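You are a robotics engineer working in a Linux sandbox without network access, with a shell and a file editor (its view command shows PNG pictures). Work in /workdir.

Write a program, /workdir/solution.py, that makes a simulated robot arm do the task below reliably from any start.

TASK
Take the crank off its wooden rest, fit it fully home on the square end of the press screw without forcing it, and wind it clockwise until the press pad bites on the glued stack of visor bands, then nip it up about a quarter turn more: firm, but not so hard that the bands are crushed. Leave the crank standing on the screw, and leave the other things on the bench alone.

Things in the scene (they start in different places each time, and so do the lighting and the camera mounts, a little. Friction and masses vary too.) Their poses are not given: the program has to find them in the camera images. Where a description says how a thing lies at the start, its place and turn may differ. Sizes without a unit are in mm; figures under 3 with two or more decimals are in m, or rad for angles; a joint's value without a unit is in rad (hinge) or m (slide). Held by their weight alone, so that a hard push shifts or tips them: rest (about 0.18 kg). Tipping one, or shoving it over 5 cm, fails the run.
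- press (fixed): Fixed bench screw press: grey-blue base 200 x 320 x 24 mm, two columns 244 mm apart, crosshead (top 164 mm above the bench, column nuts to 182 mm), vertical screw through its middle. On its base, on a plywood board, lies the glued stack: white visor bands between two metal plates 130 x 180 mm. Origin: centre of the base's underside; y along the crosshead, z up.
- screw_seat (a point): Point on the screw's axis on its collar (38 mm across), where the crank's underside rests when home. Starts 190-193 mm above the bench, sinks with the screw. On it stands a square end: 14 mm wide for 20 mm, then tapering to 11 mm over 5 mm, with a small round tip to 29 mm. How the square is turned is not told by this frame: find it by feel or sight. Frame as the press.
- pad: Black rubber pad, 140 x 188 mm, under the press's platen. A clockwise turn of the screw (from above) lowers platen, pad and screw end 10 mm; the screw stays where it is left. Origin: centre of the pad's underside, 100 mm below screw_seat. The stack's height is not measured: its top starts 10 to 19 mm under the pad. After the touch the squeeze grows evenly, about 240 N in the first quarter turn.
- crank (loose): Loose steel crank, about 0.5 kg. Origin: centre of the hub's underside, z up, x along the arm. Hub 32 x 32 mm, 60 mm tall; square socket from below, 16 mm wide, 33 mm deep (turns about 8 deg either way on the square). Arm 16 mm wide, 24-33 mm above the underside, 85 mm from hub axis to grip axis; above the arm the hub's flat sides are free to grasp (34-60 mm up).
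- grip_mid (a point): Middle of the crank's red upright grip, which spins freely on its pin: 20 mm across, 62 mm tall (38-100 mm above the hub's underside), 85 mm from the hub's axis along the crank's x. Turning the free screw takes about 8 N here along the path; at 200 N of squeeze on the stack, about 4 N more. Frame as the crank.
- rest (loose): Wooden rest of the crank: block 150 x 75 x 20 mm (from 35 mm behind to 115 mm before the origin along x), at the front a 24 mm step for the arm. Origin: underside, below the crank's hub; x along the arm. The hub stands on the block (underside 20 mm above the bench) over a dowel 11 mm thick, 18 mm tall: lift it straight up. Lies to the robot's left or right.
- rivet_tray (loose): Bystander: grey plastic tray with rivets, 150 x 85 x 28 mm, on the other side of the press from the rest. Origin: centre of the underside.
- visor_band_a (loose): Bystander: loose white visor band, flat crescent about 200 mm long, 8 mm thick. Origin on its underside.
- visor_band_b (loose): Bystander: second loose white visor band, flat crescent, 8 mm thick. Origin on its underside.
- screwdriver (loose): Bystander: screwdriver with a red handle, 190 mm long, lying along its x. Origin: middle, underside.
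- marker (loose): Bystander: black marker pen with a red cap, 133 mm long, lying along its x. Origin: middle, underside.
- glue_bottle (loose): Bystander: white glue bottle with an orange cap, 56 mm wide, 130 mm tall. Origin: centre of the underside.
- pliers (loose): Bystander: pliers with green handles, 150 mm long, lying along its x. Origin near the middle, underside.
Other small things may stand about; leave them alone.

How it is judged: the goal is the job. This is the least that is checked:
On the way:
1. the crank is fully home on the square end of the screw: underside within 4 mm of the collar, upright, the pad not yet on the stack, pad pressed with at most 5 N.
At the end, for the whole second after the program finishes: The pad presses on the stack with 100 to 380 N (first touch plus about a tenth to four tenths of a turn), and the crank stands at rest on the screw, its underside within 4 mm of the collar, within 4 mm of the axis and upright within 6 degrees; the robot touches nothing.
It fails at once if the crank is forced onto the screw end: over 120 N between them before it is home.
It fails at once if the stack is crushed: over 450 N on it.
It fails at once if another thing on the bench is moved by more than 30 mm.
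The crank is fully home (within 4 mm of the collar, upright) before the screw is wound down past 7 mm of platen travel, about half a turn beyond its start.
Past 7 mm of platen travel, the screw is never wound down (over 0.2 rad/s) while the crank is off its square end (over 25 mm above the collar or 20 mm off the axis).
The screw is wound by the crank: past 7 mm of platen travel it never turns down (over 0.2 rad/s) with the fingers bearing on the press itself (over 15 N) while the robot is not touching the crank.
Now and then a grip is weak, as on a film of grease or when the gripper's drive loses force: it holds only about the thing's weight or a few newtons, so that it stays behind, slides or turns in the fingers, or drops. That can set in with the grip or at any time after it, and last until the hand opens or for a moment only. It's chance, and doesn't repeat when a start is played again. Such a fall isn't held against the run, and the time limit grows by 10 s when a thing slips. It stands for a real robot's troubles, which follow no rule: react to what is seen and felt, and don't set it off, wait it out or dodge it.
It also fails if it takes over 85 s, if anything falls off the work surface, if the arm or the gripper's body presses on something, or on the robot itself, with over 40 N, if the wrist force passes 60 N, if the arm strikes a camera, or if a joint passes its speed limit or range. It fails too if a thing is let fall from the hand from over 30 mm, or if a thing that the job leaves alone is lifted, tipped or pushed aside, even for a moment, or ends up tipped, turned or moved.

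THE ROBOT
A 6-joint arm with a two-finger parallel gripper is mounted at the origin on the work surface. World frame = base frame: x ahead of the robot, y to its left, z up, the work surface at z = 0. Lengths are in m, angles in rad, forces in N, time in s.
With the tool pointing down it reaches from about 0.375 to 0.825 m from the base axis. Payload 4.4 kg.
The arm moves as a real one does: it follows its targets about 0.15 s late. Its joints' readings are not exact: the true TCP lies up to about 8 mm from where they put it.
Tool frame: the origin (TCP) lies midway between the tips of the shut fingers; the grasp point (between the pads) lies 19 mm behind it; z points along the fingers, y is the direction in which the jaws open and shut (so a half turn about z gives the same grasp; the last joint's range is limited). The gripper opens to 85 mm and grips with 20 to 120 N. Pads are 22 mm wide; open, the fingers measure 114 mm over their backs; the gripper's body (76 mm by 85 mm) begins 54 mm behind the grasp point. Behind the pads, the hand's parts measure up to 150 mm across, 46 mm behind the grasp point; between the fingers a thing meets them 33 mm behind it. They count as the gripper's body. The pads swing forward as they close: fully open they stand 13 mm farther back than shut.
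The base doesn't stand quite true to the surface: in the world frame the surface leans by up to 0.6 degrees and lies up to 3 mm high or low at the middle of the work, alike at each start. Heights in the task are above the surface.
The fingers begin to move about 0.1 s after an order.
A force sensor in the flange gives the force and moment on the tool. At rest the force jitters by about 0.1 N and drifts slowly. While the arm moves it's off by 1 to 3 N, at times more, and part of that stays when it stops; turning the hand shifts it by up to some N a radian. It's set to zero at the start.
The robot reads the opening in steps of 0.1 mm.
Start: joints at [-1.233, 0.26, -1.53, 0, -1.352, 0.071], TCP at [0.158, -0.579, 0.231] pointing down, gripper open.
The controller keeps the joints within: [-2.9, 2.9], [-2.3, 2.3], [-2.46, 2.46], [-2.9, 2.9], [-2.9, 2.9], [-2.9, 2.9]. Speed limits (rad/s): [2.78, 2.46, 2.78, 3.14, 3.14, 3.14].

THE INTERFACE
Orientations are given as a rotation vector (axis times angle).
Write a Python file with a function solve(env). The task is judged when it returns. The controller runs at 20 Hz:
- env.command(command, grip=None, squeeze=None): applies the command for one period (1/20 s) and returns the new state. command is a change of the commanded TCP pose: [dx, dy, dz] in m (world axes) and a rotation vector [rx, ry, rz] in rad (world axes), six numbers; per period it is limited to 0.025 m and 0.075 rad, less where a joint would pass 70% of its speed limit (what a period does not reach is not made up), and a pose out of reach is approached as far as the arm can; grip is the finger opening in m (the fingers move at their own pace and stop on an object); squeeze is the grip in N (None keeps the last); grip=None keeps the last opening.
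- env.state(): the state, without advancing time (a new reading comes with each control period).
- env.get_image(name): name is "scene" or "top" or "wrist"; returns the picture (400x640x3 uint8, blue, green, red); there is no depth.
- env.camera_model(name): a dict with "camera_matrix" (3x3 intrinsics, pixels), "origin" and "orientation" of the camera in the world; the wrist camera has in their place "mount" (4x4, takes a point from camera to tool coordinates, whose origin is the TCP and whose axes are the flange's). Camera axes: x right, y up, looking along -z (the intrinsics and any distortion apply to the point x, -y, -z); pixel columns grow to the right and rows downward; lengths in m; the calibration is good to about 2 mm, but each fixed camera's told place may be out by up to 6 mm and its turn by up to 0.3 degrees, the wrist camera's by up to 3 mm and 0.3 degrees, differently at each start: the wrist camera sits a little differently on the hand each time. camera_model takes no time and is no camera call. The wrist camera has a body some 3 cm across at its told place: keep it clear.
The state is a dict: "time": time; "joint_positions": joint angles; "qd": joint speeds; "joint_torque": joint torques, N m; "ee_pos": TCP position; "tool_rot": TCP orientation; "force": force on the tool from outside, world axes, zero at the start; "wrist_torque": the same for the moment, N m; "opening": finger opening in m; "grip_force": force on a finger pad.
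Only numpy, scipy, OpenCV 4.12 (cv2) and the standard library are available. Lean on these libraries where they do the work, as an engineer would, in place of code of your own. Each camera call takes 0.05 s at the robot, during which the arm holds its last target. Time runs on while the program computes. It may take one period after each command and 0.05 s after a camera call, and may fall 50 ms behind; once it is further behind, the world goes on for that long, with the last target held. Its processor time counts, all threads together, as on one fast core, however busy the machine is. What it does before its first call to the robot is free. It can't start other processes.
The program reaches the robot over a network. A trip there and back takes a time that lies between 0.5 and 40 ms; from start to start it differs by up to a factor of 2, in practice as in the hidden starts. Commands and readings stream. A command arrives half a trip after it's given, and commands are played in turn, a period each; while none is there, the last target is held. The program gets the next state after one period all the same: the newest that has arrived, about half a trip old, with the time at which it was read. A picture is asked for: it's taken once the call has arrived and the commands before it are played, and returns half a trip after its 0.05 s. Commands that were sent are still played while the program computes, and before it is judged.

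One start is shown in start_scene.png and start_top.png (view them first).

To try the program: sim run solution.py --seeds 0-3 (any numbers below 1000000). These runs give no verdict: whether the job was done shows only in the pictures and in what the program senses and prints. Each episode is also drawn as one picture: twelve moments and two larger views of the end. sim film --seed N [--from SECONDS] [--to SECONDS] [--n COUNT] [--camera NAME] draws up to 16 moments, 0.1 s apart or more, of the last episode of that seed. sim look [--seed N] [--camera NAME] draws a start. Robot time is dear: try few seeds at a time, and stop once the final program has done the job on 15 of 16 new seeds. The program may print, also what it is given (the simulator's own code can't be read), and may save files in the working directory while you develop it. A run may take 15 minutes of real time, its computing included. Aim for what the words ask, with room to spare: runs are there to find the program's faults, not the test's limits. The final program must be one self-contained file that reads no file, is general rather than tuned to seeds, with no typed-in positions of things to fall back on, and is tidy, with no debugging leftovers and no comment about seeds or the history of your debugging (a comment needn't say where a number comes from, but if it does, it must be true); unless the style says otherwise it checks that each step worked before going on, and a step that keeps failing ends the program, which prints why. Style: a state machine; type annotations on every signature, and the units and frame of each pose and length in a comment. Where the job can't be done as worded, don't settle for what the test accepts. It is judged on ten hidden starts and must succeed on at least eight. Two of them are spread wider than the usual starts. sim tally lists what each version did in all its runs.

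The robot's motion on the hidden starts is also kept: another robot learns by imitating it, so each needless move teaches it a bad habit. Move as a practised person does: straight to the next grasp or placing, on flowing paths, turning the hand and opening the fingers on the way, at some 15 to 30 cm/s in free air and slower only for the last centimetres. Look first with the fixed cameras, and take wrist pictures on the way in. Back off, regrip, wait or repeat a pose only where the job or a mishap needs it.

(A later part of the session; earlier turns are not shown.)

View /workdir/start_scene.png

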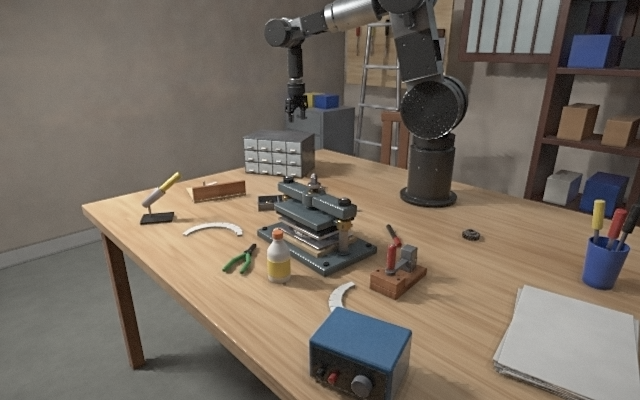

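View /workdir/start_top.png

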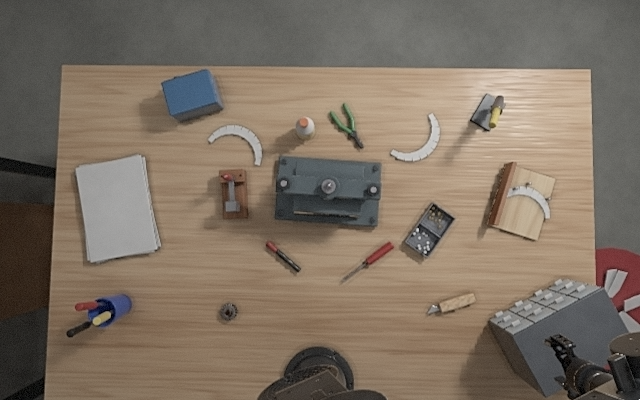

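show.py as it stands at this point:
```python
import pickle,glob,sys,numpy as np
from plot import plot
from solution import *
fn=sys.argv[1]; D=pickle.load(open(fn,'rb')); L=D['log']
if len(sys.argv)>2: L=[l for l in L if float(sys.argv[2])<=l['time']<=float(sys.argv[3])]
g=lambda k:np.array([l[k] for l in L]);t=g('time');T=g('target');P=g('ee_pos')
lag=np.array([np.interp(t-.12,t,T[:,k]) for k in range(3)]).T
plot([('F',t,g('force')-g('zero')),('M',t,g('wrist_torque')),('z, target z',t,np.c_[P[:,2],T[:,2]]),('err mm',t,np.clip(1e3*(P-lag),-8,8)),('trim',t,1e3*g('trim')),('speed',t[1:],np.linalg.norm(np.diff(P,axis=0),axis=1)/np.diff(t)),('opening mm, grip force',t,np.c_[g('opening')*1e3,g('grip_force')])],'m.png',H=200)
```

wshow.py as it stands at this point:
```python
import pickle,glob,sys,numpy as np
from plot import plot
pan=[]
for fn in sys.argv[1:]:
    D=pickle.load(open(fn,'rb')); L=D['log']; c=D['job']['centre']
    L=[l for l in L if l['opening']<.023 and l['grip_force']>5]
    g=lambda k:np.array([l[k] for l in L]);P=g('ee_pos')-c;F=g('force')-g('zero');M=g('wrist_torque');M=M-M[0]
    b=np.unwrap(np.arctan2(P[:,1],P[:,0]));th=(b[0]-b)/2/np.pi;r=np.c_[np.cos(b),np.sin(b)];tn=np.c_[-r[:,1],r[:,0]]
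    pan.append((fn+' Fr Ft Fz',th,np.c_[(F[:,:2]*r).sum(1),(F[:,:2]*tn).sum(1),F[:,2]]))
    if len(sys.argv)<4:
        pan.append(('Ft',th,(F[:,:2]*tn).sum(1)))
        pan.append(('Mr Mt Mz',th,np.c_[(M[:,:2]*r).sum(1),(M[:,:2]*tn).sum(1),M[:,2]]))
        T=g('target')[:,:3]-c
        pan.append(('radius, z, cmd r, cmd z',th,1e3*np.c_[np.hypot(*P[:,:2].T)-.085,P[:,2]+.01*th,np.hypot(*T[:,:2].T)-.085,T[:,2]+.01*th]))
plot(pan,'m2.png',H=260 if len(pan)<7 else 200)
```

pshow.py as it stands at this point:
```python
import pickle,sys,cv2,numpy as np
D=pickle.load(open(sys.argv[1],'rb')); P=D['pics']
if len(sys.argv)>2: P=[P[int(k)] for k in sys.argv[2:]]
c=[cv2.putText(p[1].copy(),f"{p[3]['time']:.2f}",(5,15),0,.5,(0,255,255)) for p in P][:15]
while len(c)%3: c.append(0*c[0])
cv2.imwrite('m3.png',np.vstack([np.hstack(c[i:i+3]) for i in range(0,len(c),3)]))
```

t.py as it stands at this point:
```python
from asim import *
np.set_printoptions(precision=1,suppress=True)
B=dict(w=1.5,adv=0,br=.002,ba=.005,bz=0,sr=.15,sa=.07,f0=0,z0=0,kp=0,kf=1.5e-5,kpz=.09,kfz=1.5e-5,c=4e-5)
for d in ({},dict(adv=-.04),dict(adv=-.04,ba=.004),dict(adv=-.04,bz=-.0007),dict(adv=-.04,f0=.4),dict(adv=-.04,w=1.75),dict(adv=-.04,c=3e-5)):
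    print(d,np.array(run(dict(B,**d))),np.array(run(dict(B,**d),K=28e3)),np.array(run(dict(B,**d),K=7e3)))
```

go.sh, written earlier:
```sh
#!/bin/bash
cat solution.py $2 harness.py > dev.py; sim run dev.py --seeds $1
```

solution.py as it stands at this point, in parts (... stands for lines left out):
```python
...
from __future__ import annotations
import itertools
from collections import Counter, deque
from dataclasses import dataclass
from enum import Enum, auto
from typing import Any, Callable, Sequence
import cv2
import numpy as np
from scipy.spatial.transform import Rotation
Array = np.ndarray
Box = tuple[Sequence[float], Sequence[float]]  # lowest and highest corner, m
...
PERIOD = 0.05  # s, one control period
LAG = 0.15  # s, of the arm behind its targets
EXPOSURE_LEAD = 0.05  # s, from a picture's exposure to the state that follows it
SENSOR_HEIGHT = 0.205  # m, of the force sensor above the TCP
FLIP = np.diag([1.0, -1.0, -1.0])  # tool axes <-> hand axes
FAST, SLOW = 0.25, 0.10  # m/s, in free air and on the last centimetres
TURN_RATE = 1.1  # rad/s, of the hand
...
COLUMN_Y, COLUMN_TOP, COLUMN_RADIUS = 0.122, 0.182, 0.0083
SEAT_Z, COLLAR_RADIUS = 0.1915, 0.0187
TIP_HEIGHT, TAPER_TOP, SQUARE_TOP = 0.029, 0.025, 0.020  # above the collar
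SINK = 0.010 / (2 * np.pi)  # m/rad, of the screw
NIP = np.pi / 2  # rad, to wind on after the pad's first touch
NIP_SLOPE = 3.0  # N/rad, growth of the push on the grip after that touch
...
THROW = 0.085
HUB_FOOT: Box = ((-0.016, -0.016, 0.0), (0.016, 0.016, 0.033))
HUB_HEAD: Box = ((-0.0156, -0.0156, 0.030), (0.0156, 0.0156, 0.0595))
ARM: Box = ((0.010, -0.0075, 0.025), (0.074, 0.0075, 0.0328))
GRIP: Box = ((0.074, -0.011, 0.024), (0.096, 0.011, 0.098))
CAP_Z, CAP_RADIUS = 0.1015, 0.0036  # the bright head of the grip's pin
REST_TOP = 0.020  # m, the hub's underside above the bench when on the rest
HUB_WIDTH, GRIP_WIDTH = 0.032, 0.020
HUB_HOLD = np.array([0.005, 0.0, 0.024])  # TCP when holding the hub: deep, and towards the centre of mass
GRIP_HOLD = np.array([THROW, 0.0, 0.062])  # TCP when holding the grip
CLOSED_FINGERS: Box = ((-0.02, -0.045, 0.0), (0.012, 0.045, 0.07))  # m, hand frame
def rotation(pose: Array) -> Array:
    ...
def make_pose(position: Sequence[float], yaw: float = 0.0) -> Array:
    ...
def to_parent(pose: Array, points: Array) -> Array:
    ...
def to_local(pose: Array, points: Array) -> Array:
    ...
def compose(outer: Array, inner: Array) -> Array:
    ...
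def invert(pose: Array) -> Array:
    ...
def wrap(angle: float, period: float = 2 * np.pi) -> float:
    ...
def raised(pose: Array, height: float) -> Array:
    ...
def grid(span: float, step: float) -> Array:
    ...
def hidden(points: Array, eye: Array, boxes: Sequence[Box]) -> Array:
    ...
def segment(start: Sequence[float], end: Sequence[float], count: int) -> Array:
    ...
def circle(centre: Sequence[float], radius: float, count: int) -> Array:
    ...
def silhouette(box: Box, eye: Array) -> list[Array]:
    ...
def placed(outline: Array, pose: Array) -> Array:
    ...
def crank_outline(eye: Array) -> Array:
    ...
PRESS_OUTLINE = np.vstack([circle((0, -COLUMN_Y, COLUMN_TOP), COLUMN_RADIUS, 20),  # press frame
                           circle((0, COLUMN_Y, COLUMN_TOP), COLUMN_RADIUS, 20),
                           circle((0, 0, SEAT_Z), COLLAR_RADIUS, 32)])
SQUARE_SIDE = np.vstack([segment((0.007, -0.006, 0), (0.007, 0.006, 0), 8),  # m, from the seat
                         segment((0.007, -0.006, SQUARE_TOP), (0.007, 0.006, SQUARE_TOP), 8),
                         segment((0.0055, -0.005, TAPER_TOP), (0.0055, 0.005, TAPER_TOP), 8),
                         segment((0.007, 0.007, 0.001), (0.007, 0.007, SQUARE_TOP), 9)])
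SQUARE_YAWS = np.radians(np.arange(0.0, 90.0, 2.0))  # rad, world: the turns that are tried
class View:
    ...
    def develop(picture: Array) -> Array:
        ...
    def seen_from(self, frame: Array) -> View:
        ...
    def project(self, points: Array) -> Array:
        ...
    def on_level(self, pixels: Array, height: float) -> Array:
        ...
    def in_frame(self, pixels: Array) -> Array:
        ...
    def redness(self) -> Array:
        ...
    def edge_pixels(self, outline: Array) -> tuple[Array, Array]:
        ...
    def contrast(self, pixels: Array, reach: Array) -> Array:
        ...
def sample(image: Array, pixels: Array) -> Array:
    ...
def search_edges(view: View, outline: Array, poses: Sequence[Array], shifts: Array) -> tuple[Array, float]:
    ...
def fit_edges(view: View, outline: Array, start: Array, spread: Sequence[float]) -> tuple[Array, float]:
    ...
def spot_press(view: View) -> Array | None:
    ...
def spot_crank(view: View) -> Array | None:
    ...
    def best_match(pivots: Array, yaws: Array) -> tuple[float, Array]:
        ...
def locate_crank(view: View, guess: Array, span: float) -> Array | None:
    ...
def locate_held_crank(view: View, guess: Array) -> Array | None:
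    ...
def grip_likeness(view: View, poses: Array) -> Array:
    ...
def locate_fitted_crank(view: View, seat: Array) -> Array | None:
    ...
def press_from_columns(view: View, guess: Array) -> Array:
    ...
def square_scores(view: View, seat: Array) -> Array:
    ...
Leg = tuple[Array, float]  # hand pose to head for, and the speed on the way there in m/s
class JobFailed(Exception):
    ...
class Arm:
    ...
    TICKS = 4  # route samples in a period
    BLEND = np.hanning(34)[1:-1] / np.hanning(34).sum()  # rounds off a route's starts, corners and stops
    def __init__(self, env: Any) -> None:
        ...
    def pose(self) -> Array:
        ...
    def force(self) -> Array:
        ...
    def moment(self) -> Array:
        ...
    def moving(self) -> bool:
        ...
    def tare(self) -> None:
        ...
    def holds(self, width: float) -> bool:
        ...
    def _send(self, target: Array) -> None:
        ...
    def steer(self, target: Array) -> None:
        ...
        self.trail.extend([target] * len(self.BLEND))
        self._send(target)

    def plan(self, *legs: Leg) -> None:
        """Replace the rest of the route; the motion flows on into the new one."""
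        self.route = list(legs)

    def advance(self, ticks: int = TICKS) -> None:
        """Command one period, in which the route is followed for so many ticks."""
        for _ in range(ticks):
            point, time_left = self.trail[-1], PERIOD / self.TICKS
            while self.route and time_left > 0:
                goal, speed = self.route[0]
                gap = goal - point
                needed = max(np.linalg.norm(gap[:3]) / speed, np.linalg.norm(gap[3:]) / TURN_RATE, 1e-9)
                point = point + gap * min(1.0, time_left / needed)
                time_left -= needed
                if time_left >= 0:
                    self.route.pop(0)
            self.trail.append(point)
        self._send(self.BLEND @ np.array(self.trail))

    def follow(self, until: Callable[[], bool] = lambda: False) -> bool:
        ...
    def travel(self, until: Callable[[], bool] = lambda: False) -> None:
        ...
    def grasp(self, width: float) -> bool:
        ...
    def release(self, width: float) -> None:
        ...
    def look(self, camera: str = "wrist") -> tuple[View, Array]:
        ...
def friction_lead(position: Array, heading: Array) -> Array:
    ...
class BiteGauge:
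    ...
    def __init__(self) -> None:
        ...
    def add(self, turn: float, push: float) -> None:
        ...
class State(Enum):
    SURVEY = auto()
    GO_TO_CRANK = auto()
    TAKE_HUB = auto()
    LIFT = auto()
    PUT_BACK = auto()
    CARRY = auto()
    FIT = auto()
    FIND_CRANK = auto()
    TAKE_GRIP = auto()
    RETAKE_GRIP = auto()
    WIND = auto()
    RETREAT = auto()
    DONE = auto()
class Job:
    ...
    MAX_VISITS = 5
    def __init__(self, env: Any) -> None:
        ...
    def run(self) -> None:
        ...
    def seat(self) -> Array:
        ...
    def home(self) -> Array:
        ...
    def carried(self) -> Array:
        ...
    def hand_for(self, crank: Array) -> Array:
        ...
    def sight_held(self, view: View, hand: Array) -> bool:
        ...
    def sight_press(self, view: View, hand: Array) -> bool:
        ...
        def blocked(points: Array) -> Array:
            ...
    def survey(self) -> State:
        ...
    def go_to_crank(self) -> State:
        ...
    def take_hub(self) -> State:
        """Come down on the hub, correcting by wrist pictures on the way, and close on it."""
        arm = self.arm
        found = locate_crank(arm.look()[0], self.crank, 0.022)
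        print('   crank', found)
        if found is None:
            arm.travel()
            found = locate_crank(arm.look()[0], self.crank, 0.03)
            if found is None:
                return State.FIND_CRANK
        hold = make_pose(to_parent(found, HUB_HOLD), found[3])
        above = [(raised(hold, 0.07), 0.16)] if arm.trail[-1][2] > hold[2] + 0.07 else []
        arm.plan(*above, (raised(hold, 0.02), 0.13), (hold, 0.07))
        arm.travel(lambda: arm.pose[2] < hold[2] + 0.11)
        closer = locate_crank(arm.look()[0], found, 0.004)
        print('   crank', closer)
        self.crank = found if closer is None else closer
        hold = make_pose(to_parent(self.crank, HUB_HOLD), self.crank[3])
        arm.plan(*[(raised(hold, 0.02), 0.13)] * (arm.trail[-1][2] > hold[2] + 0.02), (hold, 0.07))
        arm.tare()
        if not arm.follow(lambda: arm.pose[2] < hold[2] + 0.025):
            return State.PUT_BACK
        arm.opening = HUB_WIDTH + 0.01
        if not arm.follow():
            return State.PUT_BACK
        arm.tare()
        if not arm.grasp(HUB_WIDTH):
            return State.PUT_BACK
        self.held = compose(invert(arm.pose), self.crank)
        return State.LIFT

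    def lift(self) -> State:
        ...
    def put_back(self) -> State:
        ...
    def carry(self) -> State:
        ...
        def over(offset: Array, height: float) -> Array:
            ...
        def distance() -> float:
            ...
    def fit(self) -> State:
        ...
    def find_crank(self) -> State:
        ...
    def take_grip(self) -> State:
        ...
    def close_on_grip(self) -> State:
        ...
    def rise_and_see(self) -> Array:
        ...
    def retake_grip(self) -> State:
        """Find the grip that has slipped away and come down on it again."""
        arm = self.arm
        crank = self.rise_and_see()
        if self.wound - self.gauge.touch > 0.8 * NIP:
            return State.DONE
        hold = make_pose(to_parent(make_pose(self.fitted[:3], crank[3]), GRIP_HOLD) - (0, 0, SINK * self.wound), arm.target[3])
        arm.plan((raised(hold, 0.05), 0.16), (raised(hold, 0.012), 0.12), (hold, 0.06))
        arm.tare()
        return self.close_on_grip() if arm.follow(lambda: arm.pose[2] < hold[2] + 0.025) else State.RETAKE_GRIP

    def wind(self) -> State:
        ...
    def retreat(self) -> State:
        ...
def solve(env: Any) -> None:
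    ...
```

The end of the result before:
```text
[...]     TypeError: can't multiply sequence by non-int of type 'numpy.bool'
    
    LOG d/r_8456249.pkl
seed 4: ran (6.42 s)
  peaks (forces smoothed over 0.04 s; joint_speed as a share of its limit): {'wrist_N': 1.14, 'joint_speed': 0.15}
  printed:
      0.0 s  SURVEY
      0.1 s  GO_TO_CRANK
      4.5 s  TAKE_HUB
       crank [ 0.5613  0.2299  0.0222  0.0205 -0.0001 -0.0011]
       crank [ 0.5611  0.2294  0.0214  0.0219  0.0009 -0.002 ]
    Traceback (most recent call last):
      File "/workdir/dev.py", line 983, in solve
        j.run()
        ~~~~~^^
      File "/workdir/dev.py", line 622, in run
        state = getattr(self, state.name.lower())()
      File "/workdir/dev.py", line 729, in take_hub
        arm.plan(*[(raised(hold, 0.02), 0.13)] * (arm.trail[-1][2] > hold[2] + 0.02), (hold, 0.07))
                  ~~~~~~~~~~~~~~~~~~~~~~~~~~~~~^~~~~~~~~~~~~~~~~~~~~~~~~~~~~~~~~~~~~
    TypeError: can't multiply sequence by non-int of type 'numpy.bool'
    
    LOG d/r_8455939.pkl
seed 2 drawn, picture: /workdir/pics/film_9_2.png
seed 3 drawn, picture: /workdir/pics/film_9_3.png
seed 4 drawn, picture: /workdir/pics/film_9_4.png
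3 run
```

```bash
cd /workdir; python3 - <<'E'
s=open('solution.py').read()
s=s.replace('''        hold = make_pose(to_parent(found, HUB_HOLD), found[3])
        above = [(raised(hold, 0.07), 0.16)] if arm.trail[-1][2] > hold[2] + 0.07 else []
        arm.plan(*above, (raised(hold, 0.02), 0.13), (hold, 0.07))
''','''        hold = make_pose(to_parent(found, HUB_HOLD), found[3])
        arm.plan_descent(hold)
''')
s=s.replace('''        arm.plan(*[(raised(hold, 0.02), 0.13)] * (arm.trail[-1][2] > hold[2] + 0.02), (hold, 0.07))
''','''        arm.plan_descent(hold)
''')
s=s.replace("arm.plan((raised(hold, 0.05), 0.16), (raised(hold, 0.012), 0.12), (hold, 0.06))","arm.plan_descent(hold)")
s=s.replace('''    def advance(self, ticks''','''    def plan_descent(self, hold: Array) -> None:
        """Plan to come straight down to a hand pose, slowing as it nears."""
        stages = ((0.06, 0.17), (0.015, 0.13))  # m above the pose, m/s
        self.plan(*[(raised(hold, height), speed) for height, speed in stages if self.trail[-1][2] > hold[2] + height],
                  (hold, 0.06))

    def advance(self, ticks''')
open('solution.py','w').write(s)
E
./go.sh 2
```

```text
seed 2: ran (24.81 s)
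  peaks (forces smoothed over 0.04 s; joint_speed as a share of its limit): {'wrist_N': 23.52, 'joint_speed': 0.31}
  printed:
      0.0 s  SURVEY
      0.1 s  GO_TO_CRANK
      4.5 s  TAKE_HUB
       crank [ 0.3626  0.2641  0.0237  0.2162 -0.0002 -0.0005]
       crank [0.3624 0.2642 0.0228 0.213  0.0002 0.0006]
      6.1 s  LIFT
       held [-0.0052  0.0001 -0.0242 -0.0078  0.0092  0.0023]
      6.8 s  CARRY
       held [-0.0051  0.0002 -0.0243 -0.0079  0.0092  0.0027]
       press [0.6869 0.0863 0.2099] -0.2743712447938722 0.46 68 hand [0.6296 0.1823 0.2763 0.1293]
       press [0.6813 0.0722 0.1899] -0.18685083431643315 0.46 59 hand [0.6296 0.1823 0.2763 0.1293]
       held [-0.0052  0.0001 -0.0243 -0.0075  0.0095  0.0027]
       press [0.6735 0.0734 0.1967] -0.1849739272329733 0.93 72 hand [0.6526 0.1621 0.275  0.1304]
       square 58.00000000000001 0.29
       held [-0.0053  0.0001 -0.0243 -0.0074  0.0101  0.0025]
       press [0.6736 0.0745 0.1965] -0.18505008289739552 0.96 72 hand [0.6606 0.1402 0.278  0.1298]
       square 58.00000000000001 0.33
       held [-0.0054  0.0001 -0.0246 -0.0097  0.0115  0.002 ]
       press [0.6736 0.075  0.1966] -0.18557908586883395 0.88 72 hand [0.6693 0.1201 0.2748 0.1282]
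       square 62.0 0.23
       held [-0.0049  0.0002 -0.0242 -0.0086  0.007   0.0023]
       press [0.6744 0.0768 0.1969] -0.18405664050638768 1.0 52 hand [ 0.6774  0.0733  0.2702 -0.5199]
     10.2 s  FIT
       stop gap -0.00041504418138887944 F [-1.889  -0.1356  8.7163] give [-0.0002  0.0001  0.    ] twist 0.0 stalled 1 err [-0.     -0.0004]
       held [-0.006  -0.0003 -0.0248 -0.0122  0.0177 -0.001 ]
       fitted [-0.0012 -0.0004 -0.001  -0.0039  0.0162 -0.0013]
     12.1 s  TAKE_GRIP
     13.8 s  WIND
       wound 2.0306688316307726 touch 1.7817183847290814 rise 5.393747194910157 level 8.94558069110111
     22.3 s  RETREAT
       on screw [ 0.0019 -0.0002  0.0027] -0.10390213325113606
    Nipped 0.23 turn past first touch
    LOG d/r_8523249.pkl
seed 2 drawn, picture: /workdir/pics/film_10_2.png
1 run
```

```bash
cd /workdir; python3 show.py d/r_8523249.pkl; python3 wshow.py d/r_8523249.pkl; python3 pshow.py d/r_8523249.pkl 4 5 7 8 9 10
```

View /workdir/m.png

View /workdir/m2.png

View /workdir/m3.png

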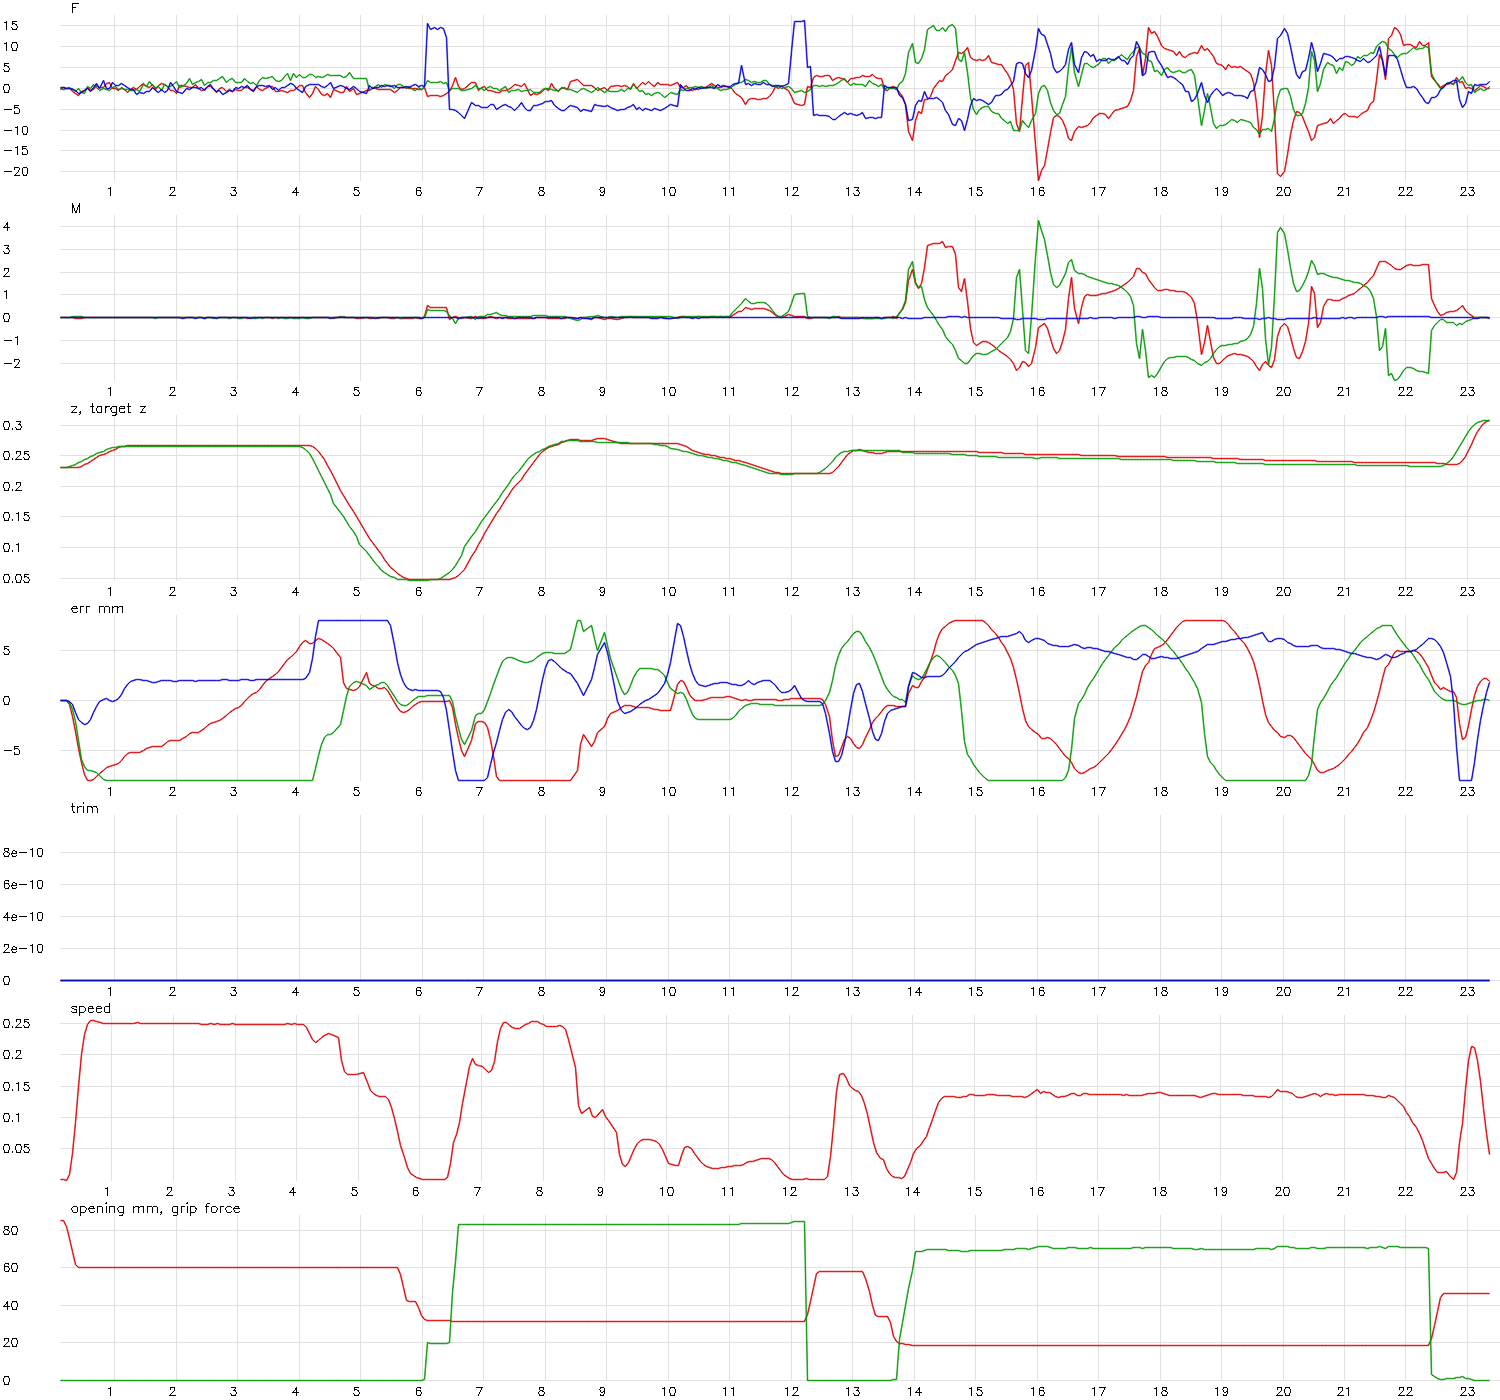

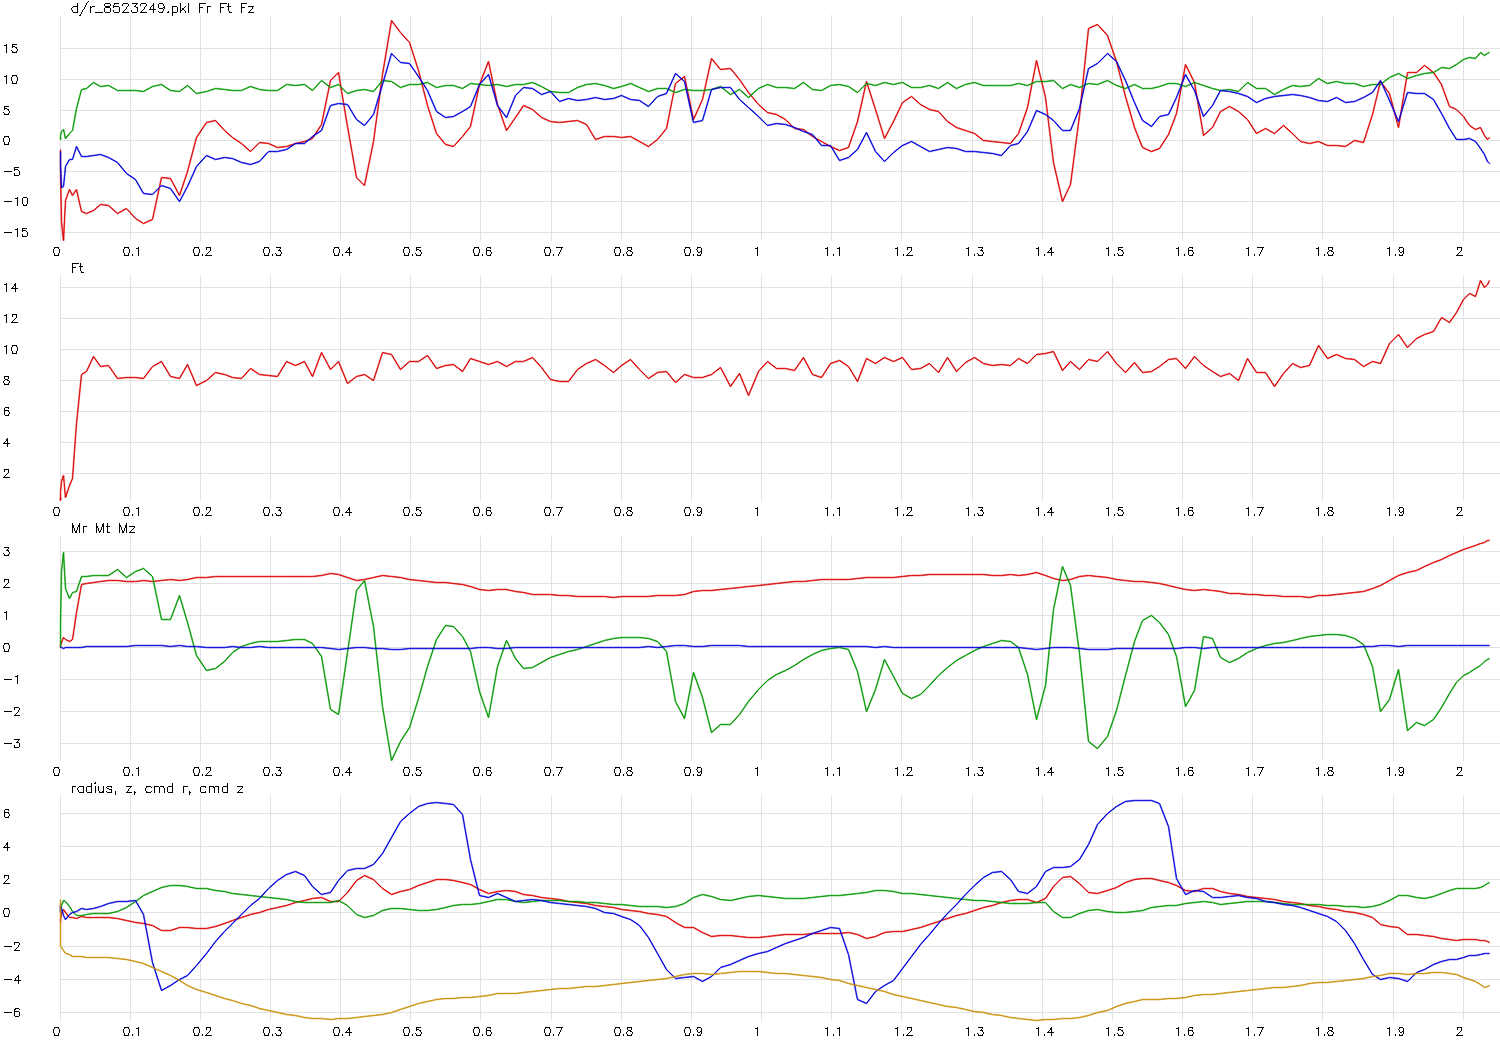

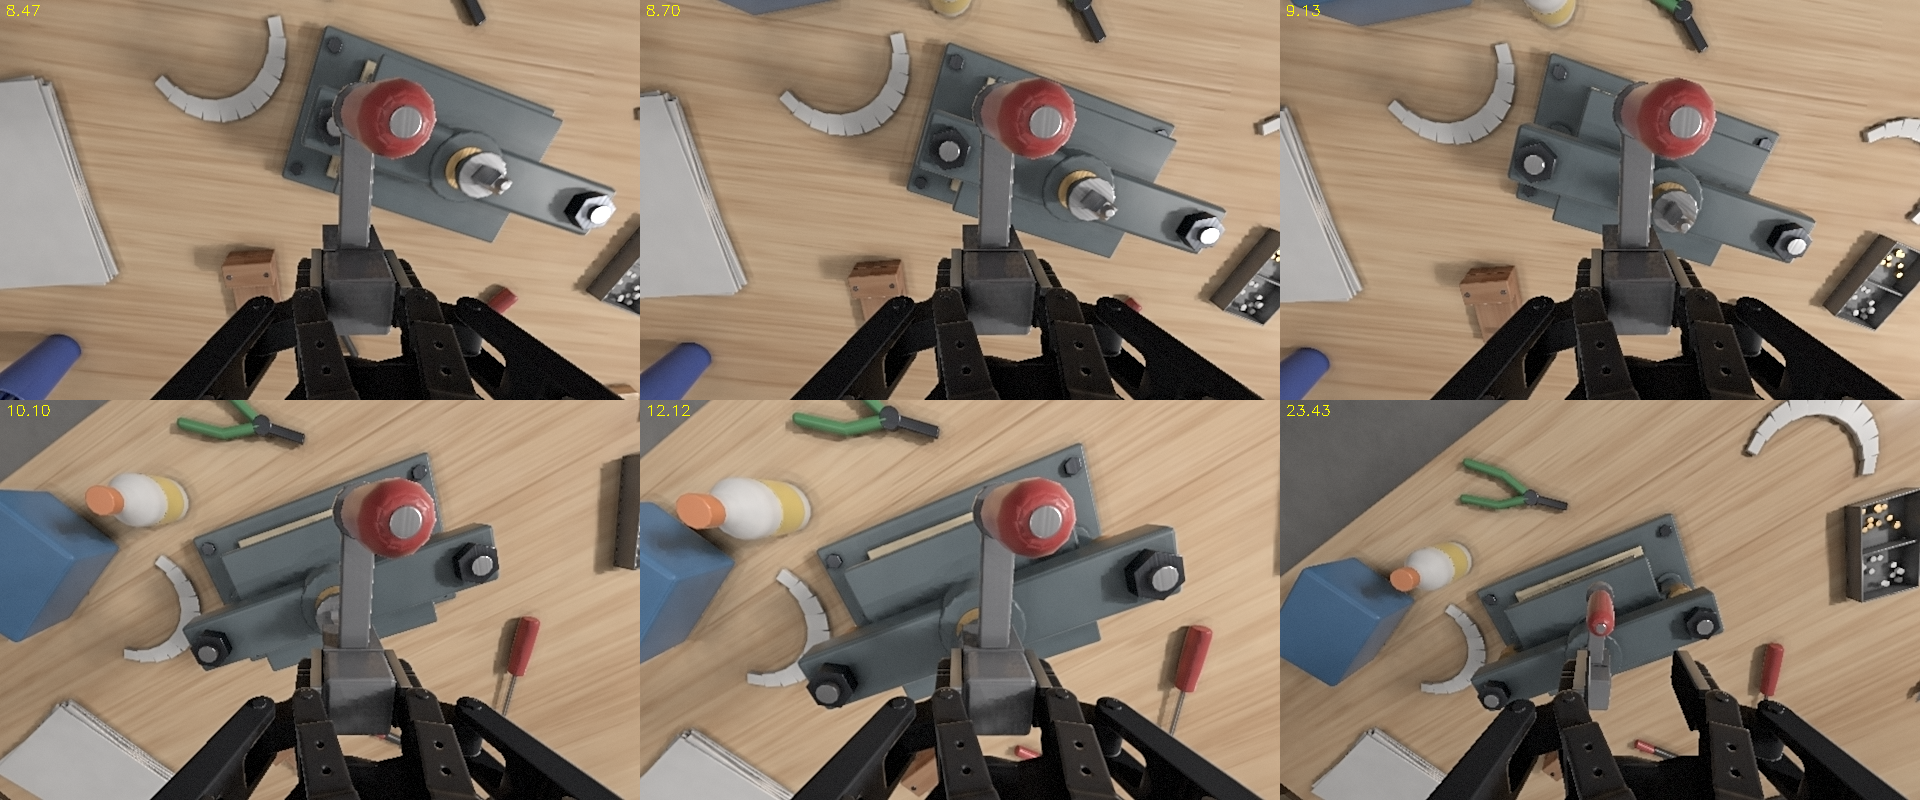

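```bash
cd /workdir; sim film --seed 2 --from 22.1 --to 24.6 --n 12 --camera wrist; cat > t.py <<'E'
import pickle,numpy as np
np.set_printoptions(precision=3,suppress=True,linewidth=200)
D=pickle.load(open('d/r_8523249.pkl','rb'));c=D['job']['centre']
for l in D['log']:
    if l['time']>21.9:
        o=l['ee_pos']-c;T=l['target'][:3]-c
        print(round(l['time'],2),np.array([np.arctan2(o[1],o[0]),np.arctan2(T[1],T[0]),np.hypot(*o[:2])*1e3,o[2]*1e3]),l['force']-l['zero'],l['wrist_torque'],round(l['opening'],4),round(l['grip_force'],1))
print(D['job']['fitted'])
E
python3 t.py
```

```text
picture: /workdir/pics/part_0_2.png
21.92 [ -0.371  -0.616  83.471 -18.512] [12.89   7.903  4.38 ] [ 2.131 -2.552  0.053] 0.0184 70.9
21.97 [ -0.441  -0.671  83.397 -18.446] [10.126  8.223  1.97 ] [ 2.214 -2.342  0.045] 0.0184 70.8
22.02 [ -0.506  -0.722  83.363 -18.422] [10.481  8.368  0.249] [ 2.306 -2.203  0.054] 0.0184 70.7
22.07 [ -0.567  -0.765  83.38  -18.513] [10.439  9.023  0.263] [ 2.339 -2.197  0.047] 0.0184 70.6
22.12 [ -0.623  -0.802  83.374 -18.626] [9.925 9.603 0.426] [ 2.319 -2.249  0.039] 0.0184 70.6
22.17 [ -0.673  -0.826  83.377 -18.695] [ 9.783  9.319 -0.187] [ 2.315 -2.314  0.039] 0.0184 70.6
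22.22 [ -0.718  -0.845  83.345 -18.712] [11.109  9.48  -1.303] [ 2.301 -2.368  0.052] 0.0184 70.6
22.27 [ -0.755  -0.856  83.317 -18.668] [10.244  9.554 -2.275] [ 2.329 -2.381  0.047] 0.0184 70.6
22.32 [ -0.784  -0.856  83.249 -18.606] [10.207  9.843 -3.401] [ 2.341 -2.419  0.051] 0.0184 70.5
22.37 [ -0.805  -0.856  83.21  -18.554] [10.805  9.655 -3.78 ] [ 2.321 -2.456  0.053] 0.0184 70.4
22.42 [ -0.822  -0.856  83.095 -18.566] [ 2.741  3.461 -2.352] [ 0.83  -0.566  0.019] 0.022 2.9
22.47 [ -0.832  -0.856  83.037 -18.713] [ 1.73   1.939 -2.239] [ 0.518 -0.366  0.001] 0.0292 1.8
22.52 [ -0.839  -0.856  83.082 -19.061] [ 1.18   0.974 -1.747] [ 0.257 -0.209 -0.003] 0.0367 1.0
22.57 [ -0.844  -0.856  83.097 -19.457] [ 0.166 -0.127 -0.303] [ 0.079 -0.068 -0.012] 0.0442 0.3
22.62 [ -0.844  -0.856  83.345 -20.028] [0.604 0.228 0.035] [ 0.145 -0.083 -0.004] 0.046 0.5
22.67 [ -0.846  -0.856  83.285 -20.652] [0.903 0.983 1.157] [ 0.221 -0.218 -0.004] 0.046 0.7
22.72 [ -0.849  -0.856  83.135 -20.957] [1.121 1.293 1.404] [ 0.251 -0.204  0.   ] 0.046 0.8
22.77 [ -0.849  -0.856  83.149 -20.951] [0.903 0.755 1.906] [ 0.261 -0.193  0.002] 0.046 0.8
22.82 [ -0.855  -0.856  82.771 -20.889] [2.442 1.569 1.821] [ 0.333 -0.353  0.001] 0.046 1.1
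22.87 [ -0.88   -0.856  81.238 -19.406] [ 1.403  1.795 -2.644] [ 0.395 -0.243  0.011] 0.046 1.3
22.92 [ -0.896  -0.856  80.328 -15.13 ] [ 1.523  2.662 -4.64 ] [ 0.531 -0.311  0.014] 0.046 1.9
22.97 [-0.894 -0.856 80.454 -7.901] [-0.063  1.249 -3.769] [ 0.312 -0.188 -0.001] 0.046 1.1
23.02 [-0.882 -0.856 81.136  1.564] [ 0.096  0.659 -0.827] [ 0.189 -0.104 -0.   ] 0.046 0.6
23.07 [-0.866 -0.856 82.051 12.114] [-0.198  0.822 -1.399] [ 0.115 -0.071 -0.004] 0.046 0.4
23.12 [-0.853 -0.856 82.885 22.621] [-0.474 -1.053  0.853] [-0.008 -0.011 -0.016] 0.046 0.0
23.17 [-0.844 -0.856 83.456 32.107] [-0.021 -0.485  0.713] [-0.006 -0.013 -0.018] 0.046 0.0
23.22 [-0.839 -0.856 83.792 39.949] [ 0.553 -0.08   0.945] [-0.003 -0.008 -0.01 ] 0.046 0.0
23.27 [-0.836 -0.856 83.949 45.677] [ 0.372 -0.477  0.914] [-0.002  0.002 -0.008] 0.046 0.0
23.32 [-0.837 -0.856 83.922 49.428] [-0.132 -0.441  0.957] [ 0.002 -0.008 -0.012] 0.046 0.0
23.37 [-0.839 -0.856 83.73  51.475] [-0.082  0.308  1.475] [-0.001 -0.004 -0.015] 0.046 0.0
[ 0.673  0.077  0.196 -0.562  0.     0.   ]
```

View /workdir/pics/part_0_2.png

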